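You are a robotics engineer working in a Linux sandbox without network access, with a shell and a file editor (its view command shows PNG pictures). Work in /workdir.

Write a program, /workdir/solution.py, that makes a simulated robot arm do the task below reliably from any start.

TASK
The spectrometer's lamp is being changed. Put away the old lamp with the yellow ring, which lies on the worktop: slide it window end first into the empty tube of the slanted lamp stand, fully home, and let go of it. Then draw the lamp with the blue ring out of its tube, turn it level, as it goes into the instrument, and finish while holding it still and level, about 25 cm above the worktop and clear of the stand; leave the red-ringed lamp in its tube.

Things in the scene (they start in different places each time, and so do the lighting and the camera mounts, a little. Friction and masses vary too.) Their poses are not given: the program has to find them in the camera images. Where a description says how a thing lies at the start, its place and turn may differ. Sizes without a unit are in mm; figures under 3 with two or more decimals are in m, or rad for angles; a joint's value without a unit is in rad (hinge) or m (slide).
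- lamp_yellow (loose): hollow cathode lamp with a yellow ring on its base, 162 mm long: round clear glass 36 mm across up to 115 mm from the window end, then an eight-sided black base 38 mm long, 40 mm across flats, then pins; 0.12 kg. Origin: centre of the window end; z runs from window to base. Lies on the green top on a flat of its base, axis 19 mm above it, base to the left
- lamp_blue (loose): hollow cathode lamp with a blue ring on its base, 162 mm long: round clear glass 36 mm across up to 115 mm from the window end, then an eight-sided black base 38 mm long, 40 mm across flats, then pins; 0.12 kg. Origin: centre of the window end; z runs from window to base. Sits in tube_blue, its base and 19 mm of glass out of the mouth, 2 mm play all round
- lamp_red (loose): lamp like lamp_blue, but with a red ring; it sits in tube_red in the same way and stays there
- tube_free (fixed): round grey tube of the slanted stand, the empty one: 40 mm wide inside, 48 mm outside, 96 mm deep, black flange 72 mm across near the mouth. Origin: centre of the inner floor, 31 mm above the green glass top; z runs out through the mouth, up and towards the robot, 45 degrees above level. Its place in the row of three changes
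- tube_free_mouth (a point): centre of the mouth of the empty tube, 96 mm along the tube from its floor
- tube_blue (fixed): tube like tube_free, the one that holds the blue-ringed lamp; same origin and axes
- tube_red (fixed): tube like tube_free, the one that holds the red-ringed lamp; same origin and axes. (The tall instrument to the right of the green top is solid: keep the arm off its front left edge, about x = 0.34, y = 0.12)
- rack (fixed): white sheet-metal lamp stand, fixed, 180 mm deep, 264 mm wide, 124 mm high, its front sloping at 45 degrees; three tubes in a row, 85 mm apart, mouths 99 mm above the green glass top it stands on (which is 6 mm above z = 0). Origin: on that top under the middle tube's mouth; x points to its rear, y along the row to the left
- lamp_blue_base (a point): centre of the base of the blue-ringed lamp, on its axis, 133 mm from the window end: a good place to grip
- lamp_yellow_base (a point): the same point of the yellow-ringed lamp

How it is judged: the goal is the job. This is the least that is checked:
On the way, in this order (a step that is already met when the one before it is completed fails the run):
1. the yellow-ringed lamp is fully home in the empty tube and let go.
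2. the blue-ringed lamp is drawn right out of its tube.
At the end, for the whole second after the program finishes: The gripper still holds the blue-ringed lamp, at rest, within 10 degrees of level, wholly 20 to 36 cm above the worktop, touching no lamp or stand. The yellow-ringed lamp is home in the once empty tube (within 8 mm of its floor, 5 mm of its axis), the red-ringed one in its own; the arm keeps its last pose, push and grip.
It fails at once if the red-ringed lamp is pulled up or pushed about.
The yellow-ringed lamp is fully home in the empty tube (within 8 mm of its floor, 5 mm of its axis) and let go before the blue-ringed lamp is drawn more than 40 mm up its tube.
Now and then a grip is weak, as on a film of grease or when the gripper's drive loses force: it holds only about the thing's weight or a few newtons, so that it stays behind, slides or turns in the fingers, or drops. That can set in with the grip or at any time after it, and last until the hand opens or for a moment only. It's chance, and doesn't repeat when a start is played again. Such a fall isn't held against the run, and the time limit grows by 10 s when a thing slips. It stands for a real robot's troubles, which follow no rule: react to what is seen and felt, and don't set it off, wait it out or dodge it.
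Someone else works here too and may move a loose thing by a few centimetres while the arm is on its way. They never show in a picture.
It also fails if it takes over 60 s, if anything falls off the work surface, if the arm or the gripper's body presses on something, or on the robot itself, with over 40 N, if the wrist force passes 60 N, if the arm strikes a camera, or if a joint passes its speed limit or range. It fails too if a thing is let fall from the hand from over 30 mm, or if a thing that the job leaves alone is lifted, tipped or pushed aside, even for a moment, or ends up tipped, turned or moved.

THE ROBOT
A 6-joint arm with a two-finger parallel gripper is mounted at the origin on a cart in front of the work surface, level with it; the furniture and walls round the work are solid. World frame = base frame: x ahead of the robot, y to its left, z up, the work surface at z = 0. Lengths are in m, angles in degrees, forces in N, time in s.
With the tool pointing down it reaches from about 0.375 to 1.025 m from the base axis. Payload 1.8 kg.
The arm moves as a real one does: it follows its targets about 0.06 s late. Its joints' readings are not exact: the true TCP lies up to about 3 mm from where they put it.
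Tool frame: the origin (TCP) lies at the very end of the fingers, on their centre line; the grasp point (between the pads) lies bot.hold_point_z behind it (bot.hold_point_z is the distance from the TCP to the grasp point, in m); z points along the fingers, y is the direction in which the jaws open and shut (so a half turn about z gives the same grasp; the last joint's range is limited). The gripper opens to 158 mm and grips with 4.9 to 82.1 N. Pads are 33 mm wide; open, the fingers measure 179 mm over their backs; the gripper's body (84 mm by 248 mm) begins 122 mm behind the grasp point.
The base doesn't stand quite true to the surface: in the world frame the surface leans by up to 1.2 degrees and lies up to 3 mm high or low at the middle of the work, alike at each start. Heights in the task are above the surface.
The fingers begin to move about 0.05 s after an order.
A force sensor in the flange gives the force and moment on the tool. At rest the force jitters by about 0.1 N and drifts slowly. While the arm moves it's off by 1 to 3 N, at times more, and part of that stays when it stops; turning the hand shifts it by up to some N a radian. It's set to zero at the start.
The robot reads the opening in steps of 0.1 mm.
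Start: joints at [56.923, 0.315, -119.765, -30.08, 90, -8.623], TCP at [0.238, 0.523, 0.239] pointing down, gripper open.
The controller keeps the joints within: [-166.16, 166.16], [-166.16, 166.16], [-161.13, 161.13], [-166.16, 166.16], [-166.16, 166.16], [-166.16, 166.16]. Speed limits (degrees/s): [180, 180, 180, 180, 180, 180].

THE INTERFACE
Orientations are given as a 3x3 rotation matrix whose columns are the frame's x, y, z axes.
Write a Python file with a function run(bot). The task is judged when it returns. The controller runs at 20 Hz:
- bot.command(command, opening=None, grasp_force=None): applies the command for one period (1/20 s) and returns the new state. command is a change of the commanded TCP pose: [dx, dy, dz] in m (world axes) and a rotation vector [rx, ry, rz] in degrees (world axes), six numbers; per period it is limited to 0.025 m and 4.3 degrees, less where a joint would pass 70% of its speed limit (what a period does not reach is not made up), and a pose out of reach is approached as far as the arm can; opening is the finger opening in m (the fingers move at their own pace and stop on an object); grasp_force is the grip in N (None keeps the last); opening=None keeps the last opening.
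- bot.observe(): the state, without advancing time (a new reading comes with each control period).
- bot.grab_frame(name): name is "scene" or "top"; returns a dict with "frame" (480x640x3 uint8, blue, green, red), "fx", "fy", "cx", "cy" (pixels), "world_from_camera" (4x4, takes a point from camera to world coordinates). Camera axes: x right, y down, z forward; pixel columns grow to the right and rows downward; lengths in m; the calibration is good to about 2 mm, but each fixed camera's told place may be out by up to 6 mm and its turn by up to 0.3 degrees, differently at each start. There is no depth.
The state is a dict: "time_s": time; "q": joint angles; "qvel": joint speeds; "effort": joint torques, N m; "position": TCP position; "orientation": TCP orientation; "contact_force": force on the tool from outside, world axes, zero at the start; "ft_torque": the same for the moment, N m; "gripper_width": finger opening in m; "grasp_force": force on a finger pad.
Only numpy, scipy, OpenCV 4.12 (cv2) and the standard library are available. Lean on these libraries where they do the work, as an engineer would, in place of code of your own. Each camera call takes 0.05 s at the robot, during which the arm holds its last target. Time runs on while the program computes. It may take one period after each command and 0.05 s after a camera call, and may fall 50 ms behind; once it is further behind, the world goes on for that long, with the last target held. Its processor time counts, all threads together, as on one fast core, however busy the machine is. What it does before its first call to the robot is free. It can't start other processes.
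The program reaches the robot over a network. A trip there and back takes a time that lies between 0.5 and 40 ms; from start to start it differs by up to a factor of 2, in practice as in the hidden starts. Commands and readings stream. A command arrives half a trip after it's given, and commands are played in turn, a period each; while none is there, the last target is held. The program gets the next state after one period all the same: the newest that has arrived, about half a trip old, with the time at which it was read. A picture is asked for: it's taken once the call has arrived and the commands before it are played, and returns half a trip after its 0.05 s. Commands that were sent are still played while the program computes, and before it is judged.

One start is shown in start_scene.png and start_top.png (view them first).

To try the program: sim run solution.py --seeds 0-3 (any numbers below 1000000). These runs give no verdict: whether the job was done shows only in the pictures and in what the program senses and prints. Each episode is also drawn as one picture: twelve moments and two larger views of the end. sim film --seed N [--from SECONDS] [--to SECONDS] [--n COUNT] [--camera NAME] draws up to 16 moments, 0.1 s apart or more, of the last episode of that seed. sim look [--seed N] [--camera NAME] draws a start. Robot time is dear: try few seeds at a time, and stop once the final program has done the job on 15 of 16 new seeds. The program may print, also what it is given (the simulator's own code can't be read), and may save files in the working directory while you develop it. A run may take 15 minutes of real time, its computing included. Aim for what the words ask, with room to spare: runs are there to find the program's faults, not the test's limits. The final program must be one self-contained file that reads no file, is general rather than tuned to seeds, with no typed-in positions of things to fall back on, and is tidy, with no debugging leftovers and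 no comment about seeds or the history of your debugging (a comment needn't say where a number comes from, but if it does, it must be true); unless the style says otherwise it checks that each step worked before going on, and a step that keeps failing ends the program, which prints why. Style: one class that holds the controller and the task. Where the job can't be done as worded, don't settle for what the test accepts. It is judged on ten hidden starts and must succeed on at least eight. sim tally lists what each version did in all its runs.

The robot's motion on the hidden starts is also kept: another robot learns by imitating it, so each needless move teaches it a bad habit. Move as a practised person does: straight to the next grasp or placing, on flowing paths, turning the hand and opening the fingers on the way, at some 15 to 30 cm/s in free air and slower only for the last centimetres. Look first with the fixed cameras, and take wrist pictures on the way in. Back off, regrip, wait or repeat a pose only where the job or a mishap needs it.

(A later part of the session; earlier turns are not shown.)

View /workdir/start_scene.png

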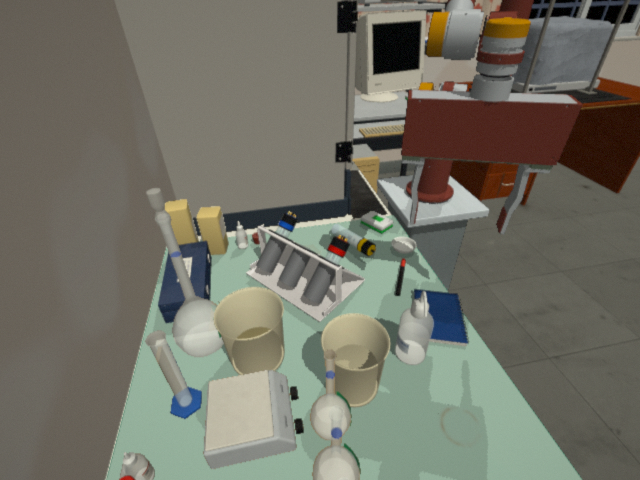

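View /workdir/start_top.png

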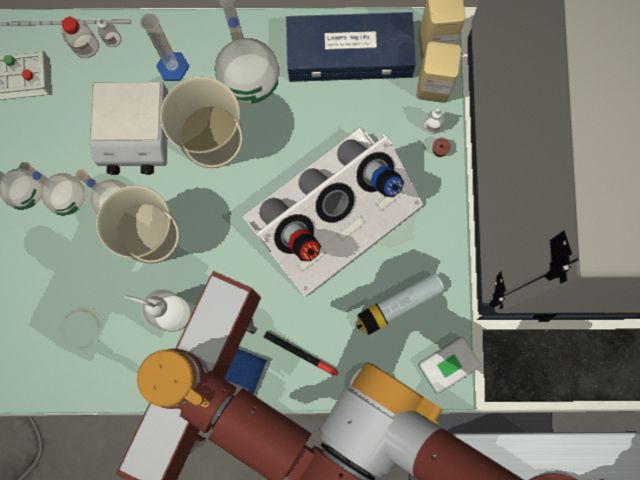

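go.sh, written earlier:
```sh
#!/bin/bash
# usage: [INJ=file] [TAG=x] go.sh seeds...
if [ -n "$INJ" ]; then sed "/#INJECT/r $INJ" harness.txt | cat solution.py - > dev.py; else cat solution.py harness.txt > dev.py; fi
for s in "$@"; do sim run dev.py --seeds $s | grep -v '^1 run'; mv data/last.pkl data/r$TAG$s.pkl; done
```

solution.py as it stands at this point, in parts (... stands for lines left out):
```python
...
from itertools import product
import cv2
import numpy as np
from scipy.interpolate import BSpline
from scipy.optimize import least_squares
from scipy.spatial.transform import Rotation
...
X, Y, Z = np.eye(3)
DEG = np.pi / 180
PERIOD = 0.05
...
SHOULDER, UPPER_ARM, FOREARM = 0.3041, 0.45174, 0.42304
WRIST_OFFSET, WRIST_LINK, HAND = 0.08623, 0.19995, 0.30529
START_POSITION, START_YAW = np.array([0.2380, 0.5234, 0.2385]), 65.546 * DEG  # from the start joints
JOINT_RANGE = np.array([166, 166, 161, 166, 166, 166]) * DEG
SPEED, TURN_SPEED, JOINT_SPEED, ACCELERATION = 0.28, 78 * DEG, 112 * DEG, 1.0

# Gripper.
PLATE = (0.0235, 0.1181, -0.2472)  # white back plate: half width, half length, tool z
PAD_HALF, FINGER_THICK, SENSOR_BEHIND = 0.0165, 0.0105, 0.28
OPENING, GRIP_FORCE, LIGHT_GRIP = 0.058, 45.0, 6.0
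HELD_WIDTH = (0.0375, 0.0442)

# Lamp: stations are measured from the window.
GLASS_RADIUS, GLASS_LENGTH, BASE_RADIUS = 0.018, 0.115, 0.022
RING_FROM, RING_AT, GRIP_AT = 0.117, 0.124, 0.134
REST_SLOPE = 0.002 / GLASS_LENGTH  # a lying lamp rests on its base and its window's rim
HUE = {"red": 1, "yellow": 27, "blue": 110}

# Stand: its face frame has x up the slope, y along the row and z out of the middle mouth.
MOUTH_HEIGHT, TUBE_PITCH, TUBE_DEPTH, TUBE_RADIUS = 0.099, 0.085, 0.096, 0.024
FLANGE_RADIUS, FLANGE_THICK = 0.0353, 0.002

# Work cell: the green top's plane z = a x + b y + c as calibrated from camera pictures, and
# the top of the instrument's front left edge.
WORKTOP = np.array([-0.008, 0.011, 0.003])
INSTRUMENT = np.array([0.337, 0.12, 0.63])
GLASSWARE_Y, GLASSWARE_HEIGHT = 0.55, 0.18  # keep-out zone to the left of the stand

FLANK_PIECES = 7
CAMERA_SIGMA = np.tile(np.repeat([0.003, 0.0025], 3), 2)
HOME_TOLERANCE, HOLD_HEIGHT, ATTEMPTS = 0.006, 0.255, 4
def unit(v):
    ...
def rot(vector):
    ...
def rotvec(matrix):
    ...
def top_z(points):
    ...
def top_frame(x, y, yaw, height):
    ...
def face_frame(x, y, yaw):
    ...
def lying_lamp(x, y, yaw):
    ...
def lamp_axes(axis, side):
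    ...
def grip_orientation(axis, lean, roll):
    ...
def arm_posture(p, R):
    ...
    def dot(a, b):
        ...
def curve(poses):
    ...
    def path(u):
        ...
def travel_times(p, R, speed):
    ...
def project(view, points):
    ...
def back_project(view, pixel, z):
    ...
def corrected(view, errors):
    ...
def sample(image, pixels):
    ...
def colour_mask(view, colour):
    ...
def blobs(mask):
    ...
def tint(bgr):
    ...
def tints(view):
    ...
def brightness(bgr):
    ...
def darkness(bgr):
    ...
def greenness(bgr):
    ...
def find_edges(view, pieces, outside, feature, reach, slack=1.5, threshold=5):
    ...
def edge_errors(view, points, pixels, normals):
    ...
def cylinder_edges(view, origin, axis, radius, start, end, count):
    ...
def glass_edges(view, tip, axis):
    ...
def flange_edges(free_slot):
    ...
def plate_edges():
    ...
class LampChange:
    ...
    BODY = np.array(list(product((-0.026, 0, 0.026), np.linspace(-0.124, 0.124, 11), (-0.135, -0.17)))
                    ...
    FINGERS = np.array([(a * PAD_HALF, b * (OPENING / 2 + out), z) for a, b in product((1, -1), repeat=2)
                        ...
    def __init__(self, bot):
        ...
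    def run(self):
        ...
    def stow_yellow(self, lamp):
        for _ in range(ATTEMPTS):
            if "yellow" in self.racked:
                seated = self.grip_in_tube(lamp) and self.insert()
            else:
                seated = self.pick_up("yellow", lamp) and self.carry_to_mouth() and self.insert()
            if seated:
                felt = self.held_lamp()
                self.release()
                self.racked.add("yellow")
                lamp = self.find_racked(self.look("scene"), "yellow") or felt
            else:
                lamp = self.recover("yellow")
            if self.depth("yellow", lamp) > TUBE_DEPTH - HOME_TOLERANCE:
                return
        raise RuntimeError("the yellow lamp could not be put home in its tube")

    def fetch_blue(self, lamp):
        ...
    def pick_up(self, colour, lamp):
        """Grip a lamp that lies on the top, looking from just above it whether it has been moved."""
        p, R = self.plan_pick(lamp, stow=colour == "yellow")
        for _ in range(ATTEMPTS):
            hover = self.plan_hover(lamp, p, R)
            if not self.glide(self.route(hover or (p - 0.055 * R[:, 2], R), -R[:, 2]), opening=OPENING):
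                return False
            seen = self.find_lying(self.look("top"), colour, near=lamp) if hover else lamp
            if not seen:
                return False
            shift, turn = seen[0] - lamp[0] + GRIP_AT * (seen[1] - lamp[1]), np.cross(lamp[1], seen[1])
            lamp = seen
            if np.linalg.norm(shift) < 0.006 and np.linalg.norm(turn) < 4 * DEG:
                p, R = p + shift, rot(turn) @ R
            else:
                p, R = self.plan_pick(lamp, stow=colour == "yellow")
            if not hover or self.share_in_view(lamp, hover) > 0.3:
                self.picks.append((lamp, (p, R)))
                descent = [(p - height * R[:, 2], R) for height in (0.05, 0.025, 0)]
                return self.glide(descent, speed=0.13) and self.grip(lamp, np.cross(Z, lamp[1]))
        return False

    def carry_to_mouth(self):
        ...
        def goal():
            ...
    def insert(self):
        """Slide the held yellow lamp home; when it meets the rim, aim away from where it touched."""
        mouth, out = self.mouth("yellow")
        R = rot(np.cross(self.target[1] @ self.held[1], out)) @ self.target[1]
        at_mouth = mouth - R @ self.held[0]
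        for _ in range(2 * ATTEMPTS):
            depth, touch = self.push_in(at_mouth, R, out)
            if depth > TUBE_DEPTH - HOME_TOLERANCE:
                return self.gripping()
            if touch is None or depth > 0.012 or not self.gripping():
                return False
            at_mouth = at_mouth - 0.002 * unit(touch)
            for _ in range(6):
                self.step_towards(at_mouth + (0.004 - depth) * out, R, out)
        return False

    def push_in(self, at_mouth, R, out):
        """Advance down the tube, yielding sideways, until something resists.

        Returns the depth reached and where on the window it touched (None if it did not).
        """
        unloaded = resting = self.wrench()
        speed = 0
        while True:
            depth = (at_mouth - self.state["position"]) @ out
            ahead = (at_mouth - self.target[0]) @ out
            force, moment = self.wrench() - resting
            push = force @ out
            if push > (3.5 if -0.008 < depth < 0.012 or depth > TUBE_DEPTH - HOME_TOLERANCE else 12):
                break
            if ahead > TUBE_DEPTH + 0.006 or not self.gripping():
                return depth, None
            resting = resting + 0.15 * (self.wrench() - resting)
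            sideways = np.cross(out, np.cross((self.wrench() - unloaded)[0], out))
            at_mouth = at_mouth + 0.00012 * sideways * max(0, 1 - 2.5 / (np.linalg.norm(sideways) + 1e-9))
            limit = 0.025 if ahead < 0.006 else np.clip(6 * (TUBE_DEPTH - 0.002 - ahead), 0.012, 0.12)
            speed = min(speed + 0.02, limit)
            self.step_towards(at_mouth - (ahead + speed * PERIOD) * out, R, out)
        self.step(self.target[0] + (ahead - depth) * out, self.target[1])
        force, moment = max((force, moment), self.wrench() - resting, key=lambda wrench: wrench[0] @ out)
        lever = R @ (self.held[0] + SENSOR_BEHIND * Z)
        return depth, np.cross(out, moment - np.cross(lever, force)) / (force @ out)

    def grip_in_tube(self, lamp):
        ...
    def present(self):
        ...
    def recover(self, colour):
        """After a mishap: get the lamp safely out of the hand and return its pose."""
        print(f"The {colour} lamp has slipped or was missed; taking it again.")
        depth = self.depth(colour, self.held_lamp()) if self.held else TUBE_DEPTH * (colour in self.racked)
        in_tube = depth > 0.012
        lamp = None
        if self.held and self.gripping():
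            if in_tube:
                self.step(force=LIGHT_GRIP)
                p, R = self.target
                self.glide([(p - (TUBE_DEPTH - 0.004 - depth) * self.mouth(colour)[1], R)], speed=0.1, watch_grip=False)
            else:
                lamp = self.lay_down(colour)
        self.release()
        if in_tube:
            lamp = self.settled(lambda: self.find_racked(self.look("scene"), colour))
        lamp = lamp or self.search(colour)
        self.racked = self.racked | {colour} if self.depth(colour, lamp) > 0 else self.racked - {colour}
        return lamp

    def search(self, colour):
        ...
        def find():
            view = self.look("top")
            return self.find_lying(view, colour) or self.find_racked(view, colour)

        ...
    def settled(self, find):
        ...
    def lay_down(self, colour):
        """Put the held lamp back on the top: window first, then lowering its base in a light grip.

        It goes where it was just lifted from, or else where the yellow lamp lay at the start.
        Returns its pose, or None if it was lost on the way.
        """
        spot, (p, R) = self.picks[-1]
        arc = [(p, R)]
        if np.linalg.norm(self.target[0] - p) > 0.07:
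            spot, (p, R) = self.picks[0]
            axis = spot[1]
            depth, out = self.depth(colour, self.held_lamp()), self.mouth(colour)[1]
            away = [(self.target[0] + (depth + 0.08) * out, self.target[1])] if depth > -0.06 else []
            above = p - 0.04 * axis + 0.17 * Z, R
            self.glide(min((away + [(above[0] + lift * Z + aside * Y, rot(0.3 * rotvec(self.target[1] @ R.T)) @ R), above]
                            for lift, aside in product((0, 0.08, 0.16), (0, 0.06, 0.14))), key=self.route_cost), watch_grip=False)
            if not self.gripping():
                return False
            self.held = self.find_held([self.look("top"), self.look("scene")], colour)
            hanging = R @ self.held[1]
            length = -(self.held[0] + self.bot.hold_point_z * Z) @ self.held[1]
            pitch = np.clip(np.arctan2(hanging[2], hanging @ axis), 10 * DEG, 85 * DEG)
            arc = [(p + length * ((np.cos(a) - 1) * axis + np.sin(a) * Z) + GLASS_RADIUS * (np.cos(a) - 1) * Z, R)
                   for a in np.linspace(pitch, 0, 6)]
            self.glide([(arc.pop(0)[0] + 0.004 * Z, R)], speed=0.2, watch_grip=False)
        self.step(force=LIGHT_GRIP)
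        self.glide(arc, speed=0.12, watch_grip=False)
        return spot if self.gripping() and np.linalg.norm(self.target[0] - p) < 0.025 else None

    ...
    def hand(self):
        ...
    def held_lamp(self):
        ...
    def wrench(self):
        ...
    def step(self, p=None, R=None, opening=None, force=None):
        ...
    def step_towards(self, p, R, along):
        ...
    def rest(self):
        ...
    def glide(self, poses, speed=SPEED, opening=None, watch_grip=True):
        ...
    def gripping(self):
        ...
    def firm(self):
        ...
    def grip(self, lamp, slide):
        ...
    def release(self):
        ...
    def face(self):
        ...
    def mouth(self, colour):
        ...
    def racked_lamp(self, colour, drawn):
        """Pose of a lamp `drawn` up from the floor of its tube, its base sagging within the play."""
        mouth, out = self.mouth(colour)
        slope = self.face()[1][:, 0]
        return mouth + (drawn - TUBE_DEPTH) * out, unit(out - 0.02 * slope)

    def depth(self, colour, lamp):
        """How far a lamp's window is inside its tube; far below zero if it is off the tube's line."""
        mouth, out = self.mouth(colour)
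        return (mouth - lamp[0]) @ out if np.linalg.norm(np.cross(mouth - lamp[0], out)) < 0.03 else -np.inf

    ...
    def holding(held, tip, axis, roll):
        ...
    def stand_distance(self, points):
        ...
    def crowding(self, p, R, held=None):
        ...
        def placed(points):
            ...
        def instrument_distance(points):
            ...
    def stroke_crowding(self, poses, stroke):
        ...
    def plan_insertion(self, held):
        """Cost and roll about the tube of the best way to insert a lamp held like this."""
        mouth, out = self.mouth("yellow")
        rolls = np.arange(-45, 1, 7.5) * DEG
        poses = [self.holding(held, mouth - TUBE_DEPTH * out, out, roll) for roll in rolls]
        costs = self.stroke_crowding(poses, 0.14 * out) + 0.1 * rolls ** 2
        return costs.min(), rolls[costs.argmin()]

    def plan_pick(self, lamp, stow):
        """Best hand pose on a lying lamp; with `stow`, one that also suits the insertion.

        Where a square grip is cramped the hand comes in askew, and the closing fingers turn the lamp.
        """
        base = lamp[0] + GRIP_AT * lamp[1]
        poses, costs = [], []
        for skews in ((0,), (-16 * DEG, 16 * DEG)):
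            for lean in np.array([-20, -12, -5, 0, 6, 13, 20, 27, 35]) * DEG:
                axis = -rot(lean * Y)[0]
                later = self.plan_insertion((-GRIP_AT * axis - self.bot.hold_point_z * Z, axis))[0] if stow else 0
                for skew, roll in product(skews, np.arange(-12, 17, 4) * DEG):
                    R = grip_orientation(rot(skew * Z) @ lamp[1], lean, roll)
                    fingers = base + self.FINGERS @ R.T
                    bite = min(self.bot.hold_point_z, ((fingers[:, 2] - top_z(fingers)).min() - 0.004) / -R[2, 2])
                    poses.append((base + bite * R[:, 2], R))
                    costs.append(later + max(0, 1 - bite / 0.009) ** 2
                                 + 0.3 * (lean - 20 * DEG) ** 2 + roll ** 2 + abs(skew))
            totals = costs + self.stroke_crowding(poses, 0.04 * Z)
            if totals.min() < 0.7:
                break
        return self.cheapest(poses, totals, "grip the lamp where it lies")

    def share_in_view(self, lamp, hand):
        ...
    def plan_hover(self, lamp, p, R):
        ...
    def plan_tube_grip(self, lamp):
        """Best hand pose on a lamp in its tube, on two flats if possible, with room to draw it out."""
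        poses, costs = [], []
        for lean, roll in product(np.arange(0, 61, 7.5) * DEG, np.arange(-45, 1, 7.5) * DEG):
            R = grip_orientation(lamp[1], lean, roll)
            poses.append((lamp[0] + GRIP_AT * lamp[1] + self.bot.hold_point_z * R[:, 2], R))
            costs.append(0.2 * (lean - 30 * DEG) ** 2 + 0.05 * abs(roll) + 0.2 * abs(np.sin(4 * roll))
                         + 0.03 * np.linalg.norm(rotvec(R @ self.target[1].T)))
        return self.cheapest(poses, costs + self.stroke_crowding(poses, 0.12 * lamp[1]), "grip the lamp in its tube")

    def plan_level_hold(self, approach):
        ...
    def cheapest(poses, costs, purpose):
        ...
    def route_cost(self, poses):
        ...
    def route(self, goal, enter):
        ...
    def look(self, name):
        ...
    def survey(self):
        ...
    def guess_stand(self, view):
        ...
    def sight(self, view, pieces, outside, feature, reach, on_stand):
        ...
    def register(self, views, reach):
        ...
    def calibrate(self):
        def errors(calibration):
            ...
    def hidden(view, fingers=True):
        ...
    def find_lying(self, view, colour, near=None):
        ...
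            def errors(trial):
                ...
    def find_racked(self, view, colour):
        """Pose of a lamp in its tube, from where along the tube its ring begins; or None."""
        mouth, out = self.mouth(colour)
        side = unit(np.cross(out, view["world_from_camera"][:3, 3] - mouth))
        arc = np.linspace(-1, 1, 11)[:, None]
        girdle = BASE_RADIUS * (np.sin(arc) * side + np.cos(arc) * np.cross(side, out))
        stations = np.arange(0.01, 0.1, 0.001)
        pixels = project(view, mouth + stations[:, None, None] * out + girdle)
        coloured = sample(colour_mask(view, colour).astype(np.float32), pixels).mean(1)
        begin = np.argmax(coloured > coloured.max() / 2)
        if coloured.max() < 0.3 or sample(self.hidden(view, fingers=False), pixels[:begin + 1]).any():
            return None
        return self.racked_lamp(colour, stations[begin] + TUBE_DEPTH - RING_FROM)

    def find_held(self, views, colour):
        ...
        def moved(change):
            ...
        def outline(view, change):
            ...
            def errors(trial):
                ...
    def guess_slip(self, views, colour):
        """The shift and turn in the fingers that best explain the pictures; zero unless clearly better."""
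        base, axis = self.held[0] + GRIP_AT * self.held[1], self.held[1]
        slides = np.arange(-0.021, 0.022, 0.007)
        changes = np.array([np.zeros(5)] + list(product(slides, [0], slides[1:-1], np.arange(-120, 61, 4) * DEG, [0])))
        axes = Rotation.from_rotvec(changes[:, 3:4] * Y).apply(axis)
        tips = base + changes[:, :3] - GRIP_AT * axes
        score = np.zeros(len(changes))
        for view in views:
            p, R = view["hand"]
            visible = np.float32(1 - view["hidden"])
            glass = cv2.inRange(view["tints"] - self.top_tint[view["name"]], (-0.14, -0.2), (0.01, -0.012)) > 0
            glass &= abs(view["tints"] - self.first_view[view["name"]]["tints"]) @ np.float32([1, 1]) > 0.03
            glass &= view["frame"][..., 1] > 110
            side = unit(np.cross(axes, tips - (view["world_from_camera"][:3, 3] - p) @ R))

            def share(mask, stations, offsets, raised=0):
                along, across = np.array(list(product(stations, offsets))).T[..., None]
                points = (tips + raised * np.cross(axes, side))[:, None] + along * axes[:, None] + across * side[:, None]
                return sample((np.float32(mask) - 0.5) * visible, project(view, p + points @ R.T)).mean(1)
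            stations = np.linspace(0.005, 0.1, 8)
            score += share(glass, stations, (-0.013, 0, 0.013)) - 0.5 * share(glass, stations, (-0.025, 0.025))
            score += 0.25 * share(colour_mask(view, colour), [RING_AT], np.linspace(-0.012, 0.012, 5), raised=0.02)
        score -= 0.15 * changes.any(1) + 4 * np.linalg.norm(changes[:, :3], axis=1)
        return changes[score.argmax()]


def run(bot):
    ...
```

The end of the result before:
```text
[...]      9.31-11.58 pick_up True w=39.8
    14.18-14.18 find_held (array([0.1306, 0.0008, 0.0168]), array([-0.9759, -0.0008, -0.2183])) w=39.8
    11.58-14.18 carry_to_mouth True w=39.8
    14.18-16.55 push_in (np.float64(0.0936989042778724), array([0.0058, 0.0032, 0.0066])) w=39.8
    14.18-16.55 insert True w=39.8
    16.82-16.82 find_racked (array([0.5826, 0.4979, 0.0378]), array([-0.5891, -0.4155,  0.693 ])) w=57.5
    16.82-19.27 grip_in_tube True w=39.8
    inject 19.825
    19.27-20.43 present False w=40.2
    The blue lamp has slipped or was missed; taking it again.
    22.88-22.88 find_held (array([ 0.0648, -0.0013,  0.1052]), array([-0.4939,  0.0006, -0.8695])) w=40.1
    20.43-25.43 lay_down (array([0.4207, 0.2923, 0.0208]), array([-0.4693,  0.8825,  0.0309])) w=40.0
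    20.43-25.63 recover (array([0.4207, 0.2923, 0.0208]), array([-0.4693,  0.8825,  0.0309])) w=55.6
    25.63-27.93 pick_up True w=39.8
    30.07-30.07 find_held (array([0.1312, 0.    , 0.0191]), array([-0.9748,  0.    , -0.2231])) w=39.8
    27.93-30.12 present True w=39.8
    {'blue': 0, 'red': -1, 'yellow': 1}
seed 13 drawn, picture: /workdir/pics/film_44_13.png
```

```bash
cd /workdir; python3 - <<'E'
exec(open('p.py').read())
rep("product(np.arange(0, 61, 7.5) * DEG, np.arange(-45, 1, 7.5) * DEG)","product(np.arange(0, 46, 7.5) * DEG, np.array([0, -7, -14, -30, -38, -45]) * DEG)")
rep("0.2 * (lean - 30 * DEG) ** 2 + 0.05 * abs(roll) + 0.2 * abs(np.sin(4 * roll))","0.5 * (lean - 22 * DEG) ** 2 + 0.05 * abs(roll) + 0.05 * abs(np.sin(4 * roll))")
rep("def plan_pick(self, lamp, stow):","def plan_pick(self, lamp, stow, leans=PICK_LEANS):")
rep("for lean in np.array([-20, -12, -5, 0, 6, 13, 20, 27, 35]) * DEG:","for lean in leans:")
rep("HELD_WIDTH =","PICK_LEANS = np.array([-20, -12, -5, 0, 6, 13, 20, 27, 35]) * DEG\nHELD_WIDTH =")
rep('''            spot, (p, R) = self.picks[0]
            axis = spot[1]
''','''            spot = self.picks[0][0]
            axis, lean = spot[1], np.arctan2(-self.held[1][2], -self.held[1][0])
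            p, R = self.plan_pick(spot, stow=False, leans=PICK_LEANS.clip(lean - 8 * DEG))
''')
rep('''                felt = self.held_lamp()
''','')
rep(" or felt",''' or self.racked_lamp("yellow", 0)''')
rep('''            if depth > TUBE_DEPTH - HOME_TOLERANCE:
                return self.gripping()''','''            if depth > FLOOR_ZONE:
                return self.gripping()''')
rep("or depth > TUBE_DEPTH - HOME_TOLERANCE else","or depth > FLOOR_ZONE else")
s=s.replace("depth > 0.012","depth > RIM_ZONE").replace("depth < 0.012","depth < RIM_ZONE")
rep("FLANGE_RADIUS, FLANGE_THICK = 0.0353, 0.002\n","FLANGE_RADIUS, FLANGE_THICK = 0.0353, 0.002\nRIM_ZONE, FLOOR_ZONE = 0.012, 0.086  # a stop above the one depth is the rim, below the other the floor\n")
rep("(TUBE_DEPTH - 0.002 - ahead), 0.012","(TUBE_DEPTH - 0.003 - ahead), 0.013")
save()
import pickle,cv2,numpy as np
from solution import *
L=pickle.load(open('data/rG15.pkl','rb'));print([e[3] for e in L['ev'] if e[0]=='find_lying']);ims=[]
for t,b in((2.7,(300,180)),(6.6,(260,150)),(13.83,(270,170)),(17.8,(220,200))):
    v=min(L['views'],key=lambda v:abs(v['t']-t));im=v['frame'].copy();im2=im.copy();im2[colour_mask(v,'blue')>0]=(255,255,0)
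    ims.append(np.vstack([cv2.resize(i[b[1]:b[1]+140,b[0]:b[0]+160],None,fx=3,fy=3) for i in(im,im2)]))
cv2.imwrite('z1.png',np.hstack(ims))
E
```

View /workdir/z1.png

```text
[(array([0.51522251, 0.21148998, 0.01920461]), array([-0.63012309,  0.77587754,  0.03096676])), (array([0.51905237, 0.20686977, 0.01912315]), array([-0.63094381,  0.7752103 ,  0.03096598])), None, None]
```

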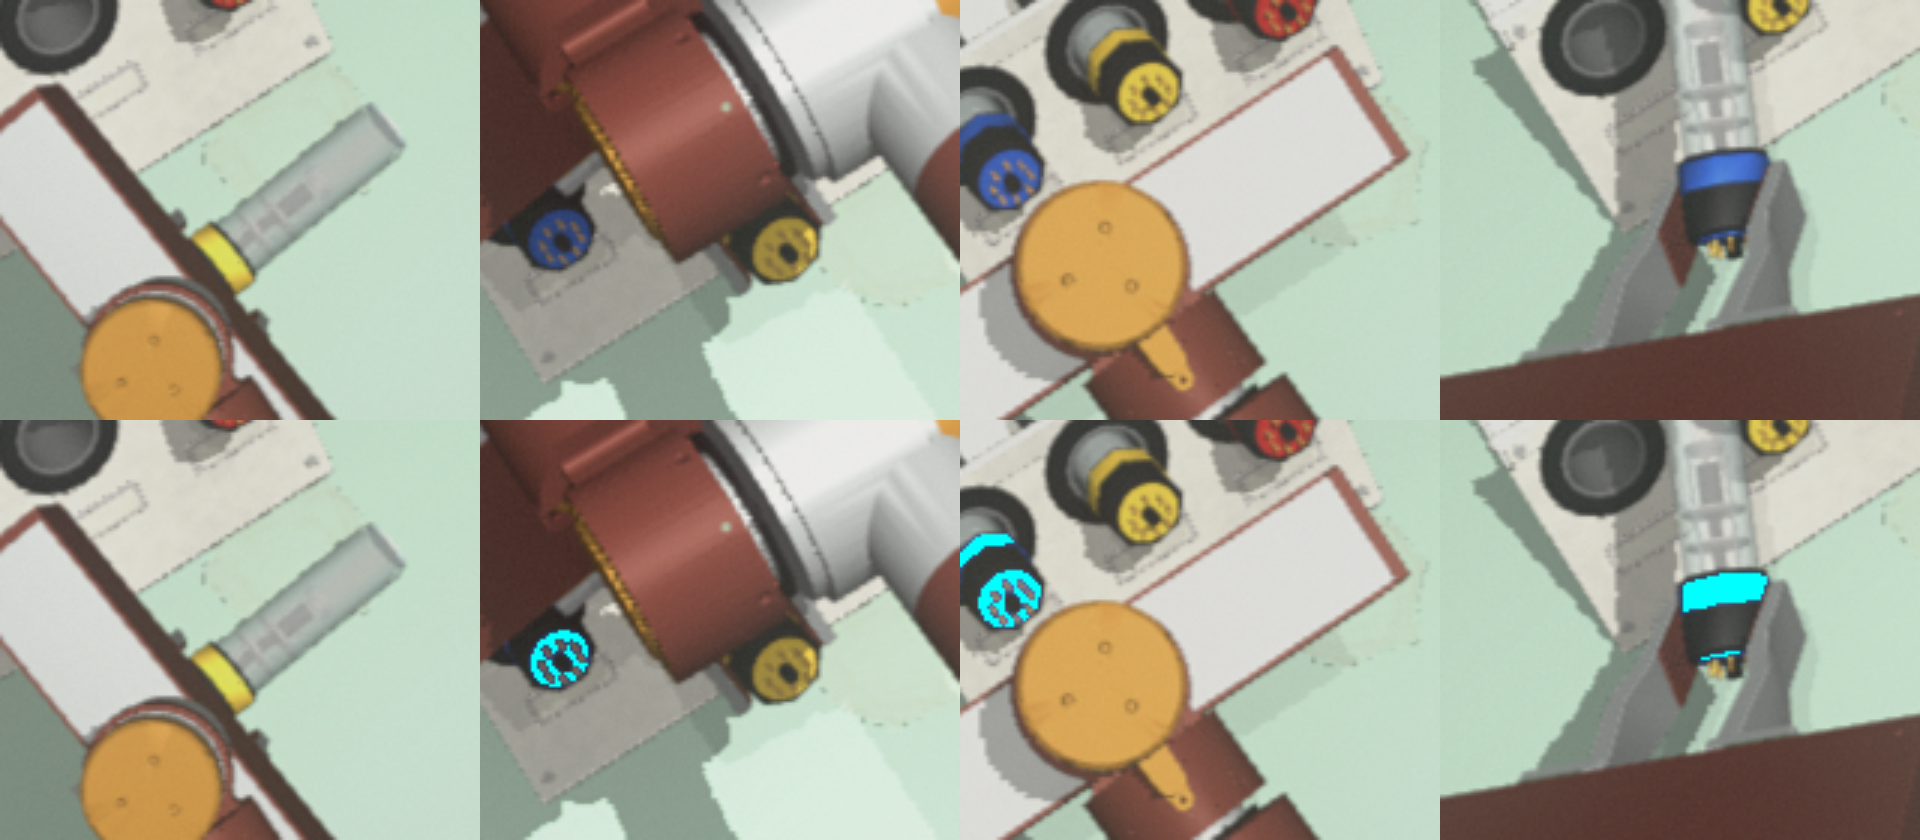

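```bash
cd /workdir; python3 - <<'E'
exec(open('p.py').read())
rep('''            lamp = seen
            if np.linalg.norm(shift) < 0.006 and np.linalg.norm(turn) < 4 * DEG:
                p, R = p + shift, rot(turn) @ R
            else:
''','''            if np.linalg.norm(shift) < 0.009 and np.linalg.norm(turn) < 4 * DEG:
                lengthwise = (shift @ seen[1]) * seen[1]  # not moved: the clear view placed its ends better
                lamp, p, R = (seen[0] - lengthwise, seen[1]), p + shift - lengthwise, rot(turn) @ R
            else:
                lamp = seen
''')
save()
exec(open('off.py').read().split('for i,sl')[0])
for i in range(16):
    c=LampChange(B(i));c.survey()
    print(i,[(lambda l:l and round(96-c.depth(k,l)*1e3))(c.find_racked(c.look(n),k)) for n in('top','scene') for k in('red','blue','yellow')],c.find_lying(c.look('top'),'blue'))
E
OMP_NUM_THREADS=1 python3 off.py | cut -c1-12,85-200
```

```text
0 [6, 7, None, 1, 1, None] None
1 [6, 7, None, -1, 0, 29] None
2 [6, 6, None, -1, -1, None] None
3 [7, 7, None, 1, 1, None] None
4 [7, 7, None, 0, 0, None] None
5 [7, 8, None, 0, 1, None] None
6 [8, 8, None, 1, 0, None] None
7 [7, 7, None, 2, 2, None] None
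8 [6, 7, None, 1, 1, None] None
9 [8, 8, None, 0, -1, 11] None
10 [8, 8, None, 1, 1, None] None
11 [7, 6, None, 1, 1, None] None
12 [7, 7, None, 3, 3, None] None
13 [7, 9, None, 1, 1, None] None
14 [7, 7, None, 0, 0, None] None
15 [8, 8, None, 2, 1, None] None
0 0.12 0 1 [ [0.6s 0.00] [23. -0.] [1.1s 0.00] [1.1s 0.00] [0.378 0.384 0.249] 0.29
1 0.12 1 -1 [0.6s 0.00] [ 23. -30.] [1.4s 0.00] [1.1s 0.00] [0.468 0.212 0.248] 0.29
2 0.12 1 0 [[0.6s 0.00] [ 23. -30.] [1.1s 0.00] [1.1s 0.00] [0.439 0.24  0.249] 0.28
3 0.12 -1 0 1:15@23} [0.6s 0.00] [15. -0.] [1.1s 0.00] [1.1s 0.00] [0.386 0.304 0.248] 0.29
4 0.12 1 -1 [0.6s 0.00] [ 23. -30.] [1.4s 0.00] [1.1s 0.00] [0.49  0.232 0.248] 0.28
5 0.11 0 1 [.6s 0.00] [22.  0.] [1.1s 0.00] [1.1s 0.00] [0.346 0.45  0.25 ] 0.28
6 0.11 0 -1 .6s 0.00] [ 15. -30.] [1.1s 0.00] [1.1s 0.02] [0.453 0.206 0.248] 0.29
7 0.12 -1 0 ] [0.6s 0.00] [ 22. -14.] [1.1s 0.00] [1.1s 0.00] [0.423 0.284 0.248] 0.30
8 0.12 0 -1  [0.6s 0.00] [ 23. -30.] [1.1s 0.00] [1.1s 0.00] [0.469 0.225 0.248] 0.30
9 0.12 1 -1 0.6s 0.00] [ 23. -30.] [1.4s 0.00] [1.1s 0.00] [0.487 0.243 0.248] 0.29
10 0.12 0 -1 [0.6s 0.00] [ 22. -14.] [1.1s 0.00] [1.1s 0.00] [0.43  0.302 0.248] 0.29
11 0.11 -1 1[0.6s 0.00] [22. -0.] [1.3s 0.00] [1.1s 0.00] [0.371 0.374 0.249] 0.28
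12 0.12 1 -1 [0.6s 0.00] [  7. -30.] [1.4s 0.00] [1.1s 0.08] [0.493 0.207 0.247] 0.29
13 0.12 1 0 [0.6s 0.00] [ 23. -14.] [1.1s 0.00] [1.1s 0.00] [0.467 0.308 0.248] 0.29
14 0.12 0 -10] [0.6s 0.00] [  8. -30.] [1.1s 0.00] [1.2s 0.05] [0.466 0.237 0.248] 0.29
15 0.12 0 1 [0.6s 0.01] [22. -0.] [1.1s 0.00] [1.1s 0.00] [0.402 0.393 0.248] 0.29
2 0.12 -1 1 0:21@77} [0.6s 0.15]{0:23@0}{4:13@99} [15.  0.] [1.3s 0.15]{4:13@0} [1.1s 0.00] [0.386 0.309 0.248] 0.29
2 0.12 0 -1 ] [0.6s 0.00] [  8. -30.] [1.1s 0.07] [1.2s 0.17]{0:20@48} [0.446 0.226 0.248] 0.29
14 0.12 -1 0 [0.6s 0.04] [ 22. -30.] [1.2s 0.00] [1.1s 0.00] [0.457 0.247 0.248] 0.29
```

```bash
cd /workdir; python3 - <<'E'
exec(open('p.py').read())
between('''        mouth, out = self.mouth(colour)
        side = unit''','''        coloured = ''','''        tip, axis = self.racked_lamp(colour, 0)
        side = unit(np.cross(axis, view["world_from_camera"][:3, 3] - tip))
        arc = np.linspace(-1, 1, 11)[:, None]
        girdle = RING_RADIUS * (np.sin(arc) * side + np.cos(arc) * np.cross(side, axis))
        drawn = np.arange(-0.01, 0.08, 0.001)
        pixels = project(view, tip + (RING_FROM + drawn[:, None, None]) * axis + girdle)
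''')
rep("stations[begin] + TUBE_DEPTH - RING_FROM","drawn[begin]")
rep("BASE_RADIUS = 0.018, 0.115, 0.022","RING_RADIUS, BASE_RADIUS = 0.018, 0.115, 0.02, 0.022")
rep("raised=0.02","raised=RING_RADIUS")
save()
exec(open('off.py').read().split('for i,sl')[0])
for i in range(0,16,2):
    c=LampChange(B(i));c.survey()
    print([(lambda l:l and round(96-c.depth(k,l)*1e3))(c.find_racked(c.look(n),k)) for n in('top','scene') for k in('red','blue')],end='')
E
source mk.sh; mk E "not blue and z>.17" 5 .0401; mk F "blue and z>.245" 4 .0401
(INJ=injE.txt TAG=E ./go.sh 10;  INJ=injF.txt TAG=F ./go.sh 5) | grep -v -e find_lying -e printed | cut -c1-170
```

```text
[-1, -1, 0, 1][-1, -1, -1, -1][-1, 0, -1, -1][1, 1, 0, 0][-1, 0, 0, 1][1, 1, 1, 1][0, 0, 2, 2][0, 0, -1, 0]seed 10: ran (22.77 s, 0.45 s of it while the program computed)
  peaks (forces smoothed over 0.04 s; joint_speed as a share of its limit): {'wrist_N': 12.1, 'joint_speed': 0.61}
     0.13- 3.77 pick_up True w=39.8
    inject at 4.725
     6.22- 6.22 guess_slip [ 0.007   0.      0.007  -0.4887  0.    ] w=39.7
     6.22- 6.22 find_held (array([ 0.0932, -0.0001,  0.1006]), array([-0.6599,  0.    , -0.7513])) w=39.7
     3.77- 6.22 carry_to_mouth False w=39.7
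    The yellow lamp has slipped or was missed; taking it again.
     8.15- 8.15 find_held (array([ 0.0939, -0.0004,  0.0992]), array([-0.668 , -0.0001, -0.7441])) w=39.7
     6.22-10.35 lay_down (array([0.4309, 0.2029, 0.0198]), array([-0.7353,  0.677 ,  0.0307])) w=40.0
     6.22-10.50 recover (array([0.4309, 0.2029, 0.0198]), array([-0.7353,  0.677 ,  0.0307])) w=52.2
    10.50-12.80 pick_up True w=39.8
    15.24-15.24 find_held (array([0.126 , 0.0005, 0.0337]), array([-0.9404, -0.0004, -0.3402])) w=39.8
    12.80-15.24 carry_to_mouth True w=39.8
    15.24-17.39 push_in (np.float64(0.09199575812409232), array([0.    , 0.0122, 0.0068])) w=39.8
    15.24-17.39 insert True w=39.8
    17.62-17.62 find_racked (array([0.5517, 0.4904, 0.0365]), array([-0.5993, -0.4002,  0.6933])) w=56.8
    17.62-19.47 grip_in_tube True w=41.9
    21.40-21.40 find_held (array([ 0.1235, -0.    ,  0.0408]), array([-0.9226,  0.0003, -0.3857])) w=41.9
    19.47-21.45 present True w=41.9
    {'blue': -1, 'red': 1, 'yellow': 0}
seed 10 drawn, picture: /workdir/pics/film_45_10.png
seed 5: ran (16.31 s, 0.28 s of it while the program computed)
  peaks (forces smoothed over 0.04 s; joint_speed as a share of its limit): {'wrist_N': 15.91, 'joint_speed': 0.61}
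     0.12- 3.77 pick_up True w=40.0
     6.35- 6.35 find_held (array([ 0.1097, -0.    ,  0.0687]), array([-0.819 ,  0.    , -0.5738])) w=40.0
     3.77- 6.35 carry_to_mouth True w=40.0
     6.35- 8.66 push_in (np.float64(0.09328867628101478), array([ 0.0132, -0.0116,  0.0041])) w=40.0
     6.35- 8.66 insert True w=40.0
     8.88- 8.88 find_racked (array([0.5601, 0.4994, 0.0365]), array([-0.5877, -0.4175,  0.693 ])) w=56.5
     8.88-10.78 grip_in_tube True w=39.8
    inject at 12.275
    12.72-12.72 guess_slip [-0.007   0.      0.014  -0.4189  0.    ] w=38.5
    12.72-12.72 find_held (array([0.0848, 0.    , 0.1005]), array([-0.6875,  0.    , -0.7262])) w=38.5
    14.05-14.05 guess_slip [-0.007   0.     -0.     -0.1396  0.    ] w=38.3
    14.05-14.05 find_held (array([ 0.0634, -0.    ,  0.1124]), array([-0.5798,  0.    , -0.8148])) w=38.3
    14.94-14.94 find_held (array([ 0.0634, -0.    ,  0.1124]), array([-0.5798,  0.    , -0.8148])) w=38.3
    10.78-14.99 present True w=38.3
    {'blue': 1, 'red': -1, 'yellow': 0}
seed 5 drawn, picture: /workdir/pics/film_46_5.png
```

```bash
cd /workdir; python3 ov.py F5 E10
```

View /workdir/z1.png

```bash
cd /workdir; sed -n '/^class/,/-- planning/p' solution.py; awk 'length>120{print FILENAME":"FNR": "$0}' solution.py
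```

```text
F5 yellow 6.3 tip [0. 0. 0.] turn [ 0. -0. -0.] pitch 45.0 cpu 0.04
F5 blue 12.7 tip [-58.7  -1.  -40.4] turn [  0.  -23.3   0. ] pitch 24.2 cpu 0.03
F5 blue 14.0 tip [-20.2  -7.7 -11.6] turn [ 0. -8. -0.] pitch 7.7 cpu 0.04
F5 blue 14.9 tip [0. 0. 0.] turn [0. 0. 0.] pitch -0.0 cpu 0.03
E10 yellow 6.2 tip [-73.3  -1.4   7.9] turn [  0.  -27.5  -0. ] pitch 73.8 cpu 0.04
E10 yellow 8.1 tip [1.2 0.4 1. ] turn [-0.   0.6  0. ] pitch 9.5 cpu 0.04
E10 yellow 15.2 tip [ 1.2 -0.4  0. ] turn [-0.   0.1  0. ] pitch 44.9 cpu 0.04
E10 blue 21.3 tip [-0. -0. -0.] turn [ 0.  -0.1 -0. ] pitch 0.2 cpu 0.04
```

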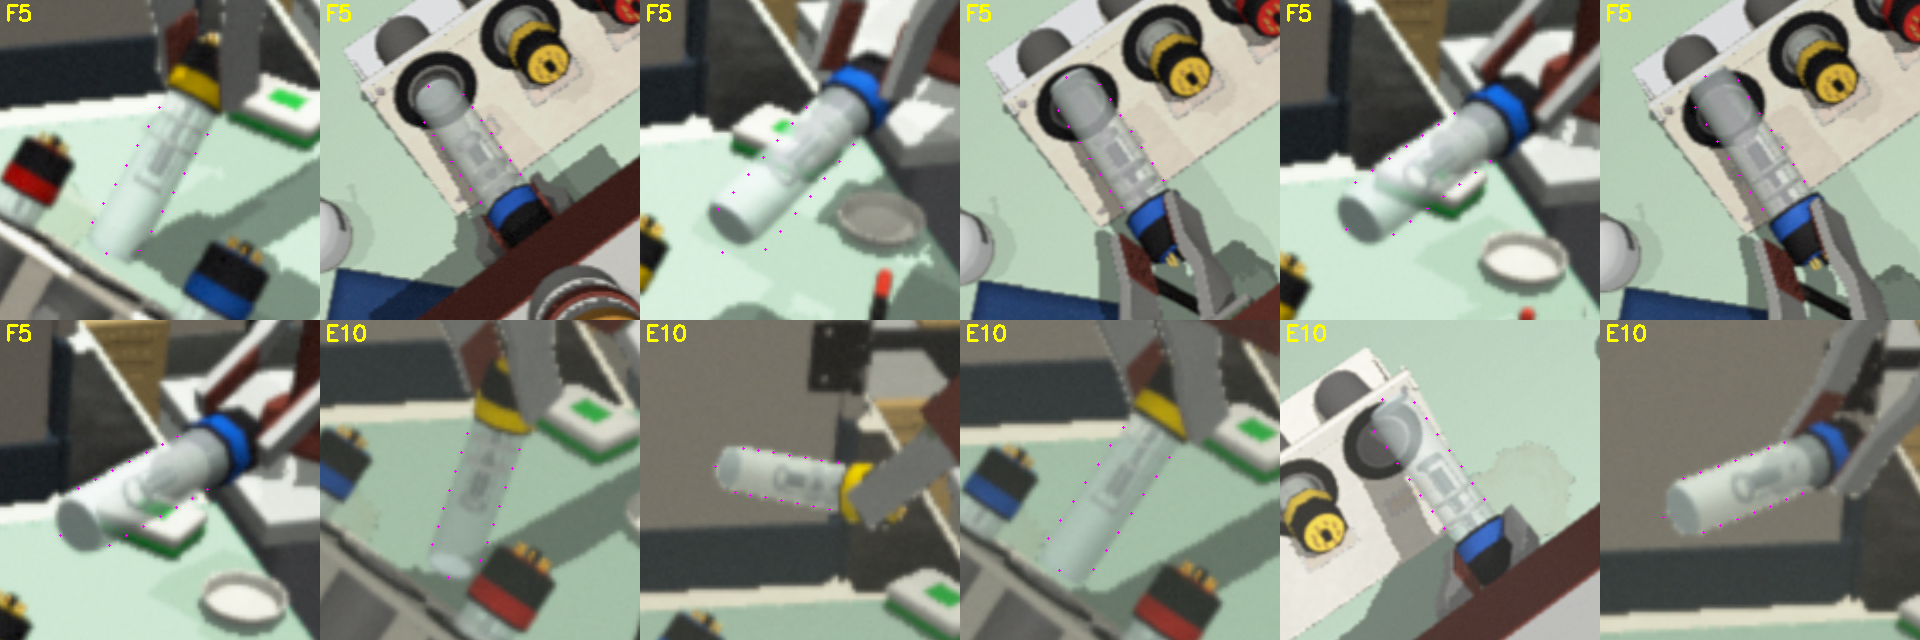

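```text
class LampChange:
    """Controller and task. A step that cannot be done raises RuntimeError with the reason."""

    BODY = np.array(list(product((-0.026, 0, 0.026), np.linspace(-0.124, 0.124, 11), (-0.135, -0.17)))
                    + list(product((-0.026, 0.026), (-0.124, 0.124), (-0.21, -0.247)))
                    + [(-0.06, -0.02, -0.15), (-0.06, 0.02, -0.15)])
    FINGERS = np.array([(a * PAD_HALF, b * (OPENING / 2 + out), z) for a, b in product((1, -1), repeat=2)
                        for out, z in ((0, 0), (FINGER_THICK, 0), (FINGER_THICK, -0.02), (FINGER_THICK, -0.04),
                                       (0.017, -0.06), (0.017, -0.085), (0.017, -0.11))])

    def __init__(self, bot):
        self.bot = bot
        self.state = bot.observe()
        self.target = START_POSITION, grip_orientation(-rot(START_YAW * Z)[:, 0], 0, 0)
        self.calibration = np.zeros(15)  # mounting errors of both cameras, then the stand's x, y, yaw
        self.sightings = []              # edges of stand and gripper that the calibration rests on
        self.first_view = {}             # each camera's first picture
        self.top_tint = {}               # the green top's tint in each camera
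        self.slot = {}                   # place of each lamp's tube in the row: -1, 0 or 1
        self.racked = {"red", "blue"}
        self.held = None                 # pose of the held lamp in the tool frame
        self.picks = []                  # lamp pose and hand pose of each pick from the top

    # ------------------------------------------------------------ task

    def run(self):
        self.stow_yellow(self.survey())
        self.fetch_blue(self.racked_lamp("blue", 0))

    def stow_yellow(self, lamp):
        for _ in range(ATTEMPTS):
            if "yellow" in self.racked:
                seated = self.grip_in_tube(lamp) and self.insert()
            else:
                seated = self.pick_up("yellow", lamp) and self.carry_to_mouth() and self.insert()
            if seated:
                self.release()
                self.racked.add("yellow")
                lamp = self.find_racked(self.look("scene"), "yellow") or self.racked_lamp("yellow", 0)
            else:
                lamp = self.recover("yellow")
            if self.depth("yellow", lamp) > TUBE_DEPTH - HOME_TOLERANCE:
                return
        raise RuntimeError("the yellow lamp could not be put home in its tube")

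    def fetch_blue(self, lamp):
        for _ in range(ATTEMPTS):
            gripped = self.grip_in_tube(lamp) if "blue" in self.racked else self.pick_up("blue", lamp)
            if gripped and self.present():
                return
            lamp = self.recover("blue")
        raise RuntimeError("the blue lamp could not be held level")

    def pick_up(self, colour, lamp):
        """Grip a lamp that lies on the top, looking from just above it whether it has been moved."""
        p, R = self.plan_pick(lamp, stow=colour == "yellow")
        for _ in range(ATTEMPTS):
            hover = self.plan_hover(lamp, p, R)
            if not self.glide(self.route(hover or (p - 0.055 * R[:, 2], R), -R[:, 2]), opening=OPENING):
                return False
            seen = self.find_lying(self.look("top"), colour, near=lamp) if hover else lamp
            if not seen:
                return False
            shift, turn = seen[0] - lamp[0] + GRIP_AT * (seen[1] - lamp[1]), np.cross(lamp[1], seen[1])
            if np.linalg.norm(shift) < 0.009 and np.linalg.norm(turn) < 4 * DEG:
                lengthwise = (shift @ seen[1]) * seen[1]  # not moved: the clear view placed its ends better
                lamp, p, R = (seen[0] - lengthwise, seen[1]), p + shift - lengthwise, rot(turn) @ R
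            else:
                lamp = seen
                p, R = self.plan_pick(lamp, stow=colour == "yellow")
            if not hover or self.share_in_view(lamp, hover) > 0.3:
                self.picks.append((lamp, (p, R)))
                descent = [(p - height * R[:, 2], R) for height in (0.05, 0.025, 0)]
                return self.glide(descent, speed=0.13) and self.grip(lamp, np.cross(Z, lamp[1]))
        return False

    def carry_to_mouth(self):
        """Bring the yellow lamp's window before the empty tube and see how it sits in the hand."""
        def goal():
            mouth, out = self.mouth("yellow")
            return self.holding(self.held, mouth + 0.016 * out, out, roll)

        roll = self.plan_insertion(self.held)[1]
        for _ in range(ATTEMPTS):
            arrived = self.glide(self.route(goal(), self.mouth("yellow")[1]))
            self.rest()
            if arrived or not self.firm():
                break
        if not (arrived and self.gripping()):
            return False
        views = [self.look("top"), self.look("scene")]
        self.register(views, reach=3)
        before, self.held = self.held, self.find_held(views, "yellow")
        if np.linalg.norm(before[0] - self.held[0]) < 0.005:
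            return True
        cost, roll = self.plan_insertion(self.held)
        gripped_at = -(self.held[0] + self.bot.hold_point_z * Z) @ self.held[1]
        if cost > 0.5 or before[1] @ self.held[1] < np.cos(10 * DEG) or abs(gripped_at - GRIP_AT) > 0.01:
            return False
        return self.glide([goal()])

    def insert(self):
        """Slide the held yellow lamp home; when it meets the rim, aim away from where it touched."""
        mouth, out = self.mouth("yellow")
        R = rot(np.cross(self.target[1] @ self.held[1], out)) @ self.target[1]
        at_mouth = mouth - R @ self.held[0]
        for _ in range(2 * ATTEMPTS):
            depth, touch = self.push_in(at_mouth, R, out)
            if depth > FLOOR_ZONE:
                return self.gripping()
            if touch is None or depth > RIM_ZONE or not self.gripping():
                return False
            at_mouth = at_mouth - 0.002 * unit(touch)
            for _ in range(6):
                self.step_towards(at_mouth + (0.004 - depth) * out, R, out)
        return False

    def push_in(self, at_mouth, R, out):
        """Advance down the tube, yielding sideways, until something resists.

        Returns the depth reached and where on the window it touched (None if it did not).
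        """
        unloaded = resting = self.wrench()
        speed = 0
        while True:
            depth = (at_mouth - self.state["position"]) @ out
            ahead = (at_mouth - self.target[0]) @ out
            force, moment = self.wrench() - resting
            push = force @ out
            if push > (3.5 if -0.008 < depth < RIM_ZONE or depth > FLOOR_ZONE else 12):
                break
            if ahead > TUBE_DEPTH + 0.006 or not self.gripping():
                return depth, None
            resting = resting + 0.15 * (self.wrench() - resting)
            sideways = np.cross(out, np.cross((self.wrench() - unloaded)[0], out))
            at_mouth = at_mouth + 0.00012 * sideways * max(0, 1 - 2.5 / (np.linalg.norm(sideways) + 1e-9))
            limit = 0.025 if ahead < 0.006 else np.clip(6 * (TUBE_DEPTH - 0.003 - ahead), 0.013, 0.12)
            speed = min(speed + 0.02, limit)
            self.step_towards(at_mouth - (ahead + speed * PERIOD) * out, R, out)
        self.step(self.target[0] + (ahead - depth) * out, self.target[1])
        force, moment = max((force, moment), self.wrench() - resting, key=lambda wrench: wrench[0] @ out)
        lever = R @ (self.held[0] + SENSOR_BEHIND * Z)
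        return depth, np.cross(out, moment - np.cross(lever, force)) / (force @ out)

    def grip_in_tube(self, lamp):
        p, R = self.plan_tube_grip(lamp)
        astride = np.linalg.norm(np.cross(p - self.target[0], lamp[1])) < 0.005
        route = [(p, R)] if astride else self.route((p, R), -R[:, 2])
        return self.glide(route, speed=0.22, opening=OPENING) and self.grip(lamp, R[:, 1])

    def present(self):
        """Bring the held blue lamp level, 25 cm above the top, and see that it is."""
        self.racked.discard("blue")
        for _ in range(ATTEMPTS):
            p, R = self.target
            depth, out = self.depth("blue", self.held_lamp()), self.mouth("blue")[1]
            if depth > 0:
                approach = [(p + depth * out, R), (p + (depth + 0.045) * out, R)]
            else:
                approach = [(p - 0.6 * max(0, HOLD_HEIGHT - p[2]) * R[:, 2], R)]
            arrived = self.glide(approach + [self.plan_level_hold(approach)], speed=0.2)
            self.rest()
            if not self.firm():
                return False
            if self.depth("blue", self.held_lamp()) > 0:
                continue
            before, self.held = self.held, self.find_held([self.look("top"), self.look("scene")], "blue")
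            if before[1] @ self.held[1] < np.cos(30 * DEG):
                return False
            self.step()
            if arrived and self.firm() and abs(self.held_lamp()[1][2]) < np.sin(4.5 * DEG):
                return True
        return False

    def recover(self, colour):
        """After a mishap: get the lamp safely out of the hand and return its pose."""
        print(f"The {colour} lamp has slipped or was missed; taking it again.")
        depth = self.depth(colour, self.held_lamp()) if self.held else TUBE_DEPTH * (colour in self.racked)
        in_tube = depth > RIM_ZONE
        lamp = None
        if self.held and self.gripping():
            if in_tube:
                self.step(force=LIGHT_GRIP)
                p, R = self.target
                self.glide([(p - (TUBE_DEPTH - 0.004 - depth) * self.mouth(colour)[1], R)], speed=0.1, watch_grip=False)
            else:
                lamp = self.lay_down(colour)
        self.release()
        if in_tube:
            lamp = self.settled(lambda: self.find_racked(self.look("scene"), colour))
        lamp = lamp or self.search(colour)
        self.racked = self.racked | {colour} if self.depth(colour, lamp) > 0 else self.racked - {colour}
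        return lamp

    def search(self, colour):
        """Find a lost lamp with the top camera, moving the arm out of its view if need be."""
        def find():
            view = self.look("top")
            return self.find_lying(view, colour) or self.find_racked(view, colour)

        lamp = self.settled(find)
        if not lamp:
            self.glide(self.route((rot(8 * DEG * Z) @ START_POSITION, grip_orientation(-X, 0, 0)), Z))
            lamp = self.settled(find)
        if not lamp:
            raise RuntimeError(f"the {colour} lamp is lost from sight")
        return lamp

    def settled(self, find):
        """The pose that `find` gives once the lamp has stopped sliding or rolling, or None."""
        lamp = find()
        for _ in range(10):
            for _ in range(3):
                self.step()
            before, lamp = lamp, find()
            if not lamp or (before and np.linalg.norm(lamp[0] - before[0]) < 0.003):
                break
        return lamp

    def lay_down(self, colour):
        """Put the held lamp back on the top: window first, then lowering its base in a light grip.

        It goes where it was just lifted from, or else where the yellow lamp lay at the start.
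        Returns its pose, or None if it was lost on the way.
        """
        spot, (p, R) = self.picks[-1]
        arc = [(p, R)]
        if np.linalg.norm(self.target[0] - p) > 0.07:
            spot = self.picks[0][0]
            axis, lean = spot[1], np.arctan2(-self.held[1][2], -self.held[1][0])
            p, R = self.plan_pick(spot, stow=False, leans=PICK_LEANS.clip(lean - 8 * DEG))
            depth, out = self.depth(colour, self.held_lamp()), self.mouth(colour)[1]
            away = [(self.target[0] + (depth + 0.08) * out, self.target[1])] if depth > -0.06 else []
            above = p - 0.04 * axis + 0.17 * Z, R
            self.glide(min((away + [(above[0] + lift * Z + aside * Y, rot(0.3 * rotvec(self.target[1] @ R.T)) @ R), above]
                            for lift, aside in product((0, 0.08, 0.16), (0, 0.06, 0.14))), key=self.route_cost), watch_grip=False)
            if not self.gripping():
                return False
            self.held = self.find_held([self.look("top"), self.look("scene")], colour)
            hanging = R @ self.held[1]
            length = -(self.held[0] + self.bot.hold_point_z * Z) @ self.held[1]
            pitch = np.clip(np.arctan2(hanging[2], hanging @ axis), 10 * DEG, 85 * DEG)
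            arc = [(p + length * ((np.cos(a) - 1) * axis + np.sin(a) * Z) + GLASS_RADIUS * (np.cos(a) - 1) * Z, R)
                   for a in np.linspace(pitch, 0, 6)]
            self.glide([(arc.pop(0)[0] + 0.004 * Z, R)], speed=0.2, watch_grip=False)
        self.step(force=LIGHT_GRIP)
        self.glide(arc, speed=0.12, watch_grip=False)
        return spot if self.gripping() and np.linalg.norm(self.target[0] - p) < 0.025 else None

    # ------------------------------------------------------------ hand and arm

    def hand(self):
        return self.state["position"], self.state["orientation"]

    def held_lamp(self):
        p, R = self.hand()
        return p + R @ self.held[0], R @ self.held[1]

    def wrench(self):
        return np.array([self.state["contact_force"], self.state["ft_torque"]])

    def step(self, p=None, R=None, opening=None, force=None):
        """One control period towards the pose, or holding still."""
        p, R = self.target if p is None else (p, R)
        change = np.r_[p - self.target[0], rotvec(R @ self.target[1].T) / DEG]
        self.state = self.bot.command(change, opening=opening, grasp_force=force)
        self.target = p, R

    def step_towards(self, p, R, along):
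        """One period that goes all the way in direction `along` and eases out any other error."""
        p0, R0 = self.target
        advance = ((p - p0) @ along) * along
        self.step(p0 + advance + 0.3 * (p - p0 - advance), rot(0.3 * rotvec(R @ R0.T)) @ R0)

    def rest(self):
        """Let the arm come to rest; if it has fallen short of its target, go on from where it is."""
        for _ in range(20):
            before = self.state["position"]
            self.step()
            p, R = self.hand()
            if (np.linalg.norm(p - before) < 0.0005 and np.linalg.norm(p - self.target[0]) < 0.004
                    and np.linalg.norm(rotvec(R @ self.target[1].T)) < DEG):
                return
        self.target = self.hand()

    def glide(self, poses, speed=SPEED, opening=None, watch_grip=True):
        """Flow along the control poses. Brakes and returns False on a knock or a failing grip."""
        path = curve([self.target] + poses)
        u = np.linspace(0, 1, 100)
        times = travel_times(*path(u), speed)
        count = int(np.ceil(times[-1] / PERIOD))
        ramp = np.hanning(12)[1:-1]
        ticks = np.convolve(np.full(count, times[-1] / count), ramp / ramp.sum())
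        usual, now, pace = self.state["contact_force"], 0.0, 1.0
        for tick in ticks:
            now += pace * tick
            p, R = path(np.interp([now], times, u))
            self.step(p[0], R[0], opening)
            jolt = self.state["contact_force"] - usual
            usual = usual + 0.15 * jolt
            if np.linalg.norm(jolt) > 14:
                p, R = path(np.interp([now - 2 * tick], times, u))
                self.step(p[0], R[0])
                return False
            if pace < 1 or (watch_grip and self.held and not self.firm()):
                pace -= 0.25
                if pace <= 0:
                    break
        return pace == 1

    def gripping(self):
        return HELD_WIDTH[0] < self.state["gripper_width"] < HELD_WIDTH[1]

    def firm(self):
        return self.gripping() and self.state["grasp_force"] > GRIP_FORCE / 2

    def grip(self, lamp, slide):
        """Close on a lamp, which the fingers centre by pushing it in direction `slide`."""
        for attempt in range(ATTEMPTS):
            for _ in range(3 if attempt else 0):  # wedged across its corners: ease off so it can turn
                self.step(opening=OPENING - 0.004)
            for _ in range(12):
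                before = self.state["gripper_width"]
                self.step(opening=0.0, force=GRIP_FORCE)
                if self.state["grasp_force"] > 0.7 * GRIP_FORCE and before - self.state["gripper_width"] < 0.0003:
                    break
            if self.state["gripper_width"] < HELD_WIDTH[1]:
                break
        p, R = self.hand()
        base, axis, slide = (lamp[0] + GRIP_AT * lamp[1] - p) @ R, lamp[1] @ R, slide @ R
        base, axis = base - slide * base[1] / slide[1], unit(axis - slide * axis[1] / slide[1])
        self.held = (base - GRIP_AT * axis, axis) if self.gripping() else None
        return self.firm()

    def release(self):
        self.held = None
        for _ in range(20):
            self.step(opening=OPENING)
            if self.state["gripper_width"] > OPENING - 0.006:
                return
        raise RuntimeError("the fingers do not open")

    # ------------------------------------------------------------ planning
solution.py:538:             self.glide(min((away + [(above[0] + lift * Z + aside * Y, rot(0.3 * rotvec(self.target[1] @ R.T)) @ R), above]
solution.py:539:                             for lift, aside in product((0, 0.08, 0.16), (0, 0.06, 0.14))), key=self.route_cost), watch_grip=False)
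solution.py:697:         housing = (wrist - 0.046 * left)[:, None] + 0.05 * (np.cos(turn) * np.cross(left, Z)[:, None] + np.sin(turn) * Z)
solution.py:840:         tubes = [cylinder_edges(scene, origin + slot * TUBE_PITCH * axes[:, 1], axes[:, 2], TUBE_RADIUS, -0.092, -0.02, 4)
solution.py:873:                 dark, light = (sample(view["image"], project(view, origin + (ring - (b + r) * TUBE_PITCH * Y) @ axes.T)).mean()
solution.py:910:                 parts.append(sighting["weight"] * edge_errors(corrected(sighting["view"], calibration), points, pixels, normals))
solution.py:1015:                 inner, outer = (project(view, pieces + share * (outside - pieces[:, 2])[:, None]) for share in (-0.5, 0.5))
solution.py:1019:                 dark = (brightness(sample(view["image"], outer)) < 0.8 * brightness(sample(view["image"], inner))).all(1)
solution.py:1023:                         found, *edges = find_edges(view, pieces[chosen], outside[chosen], feature, 0, slack, threshold=3)
solution.py:1031:                     edge_errors(view, outline(view, trial)[0][which].mean(1), *edges) for view, which, edges in sightings])
solution.py:1053:                 points = (tips + raised * np.cross(axes, side))[:, None] + along * axes[:, None] + across * side[:, None]
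solution.py:1057:             score += 0.25 * share(colour_mask(view, colour), [RING_AT], np.linspace(-0.012, 0.012, 5), raised=RING_RADIUS)
```

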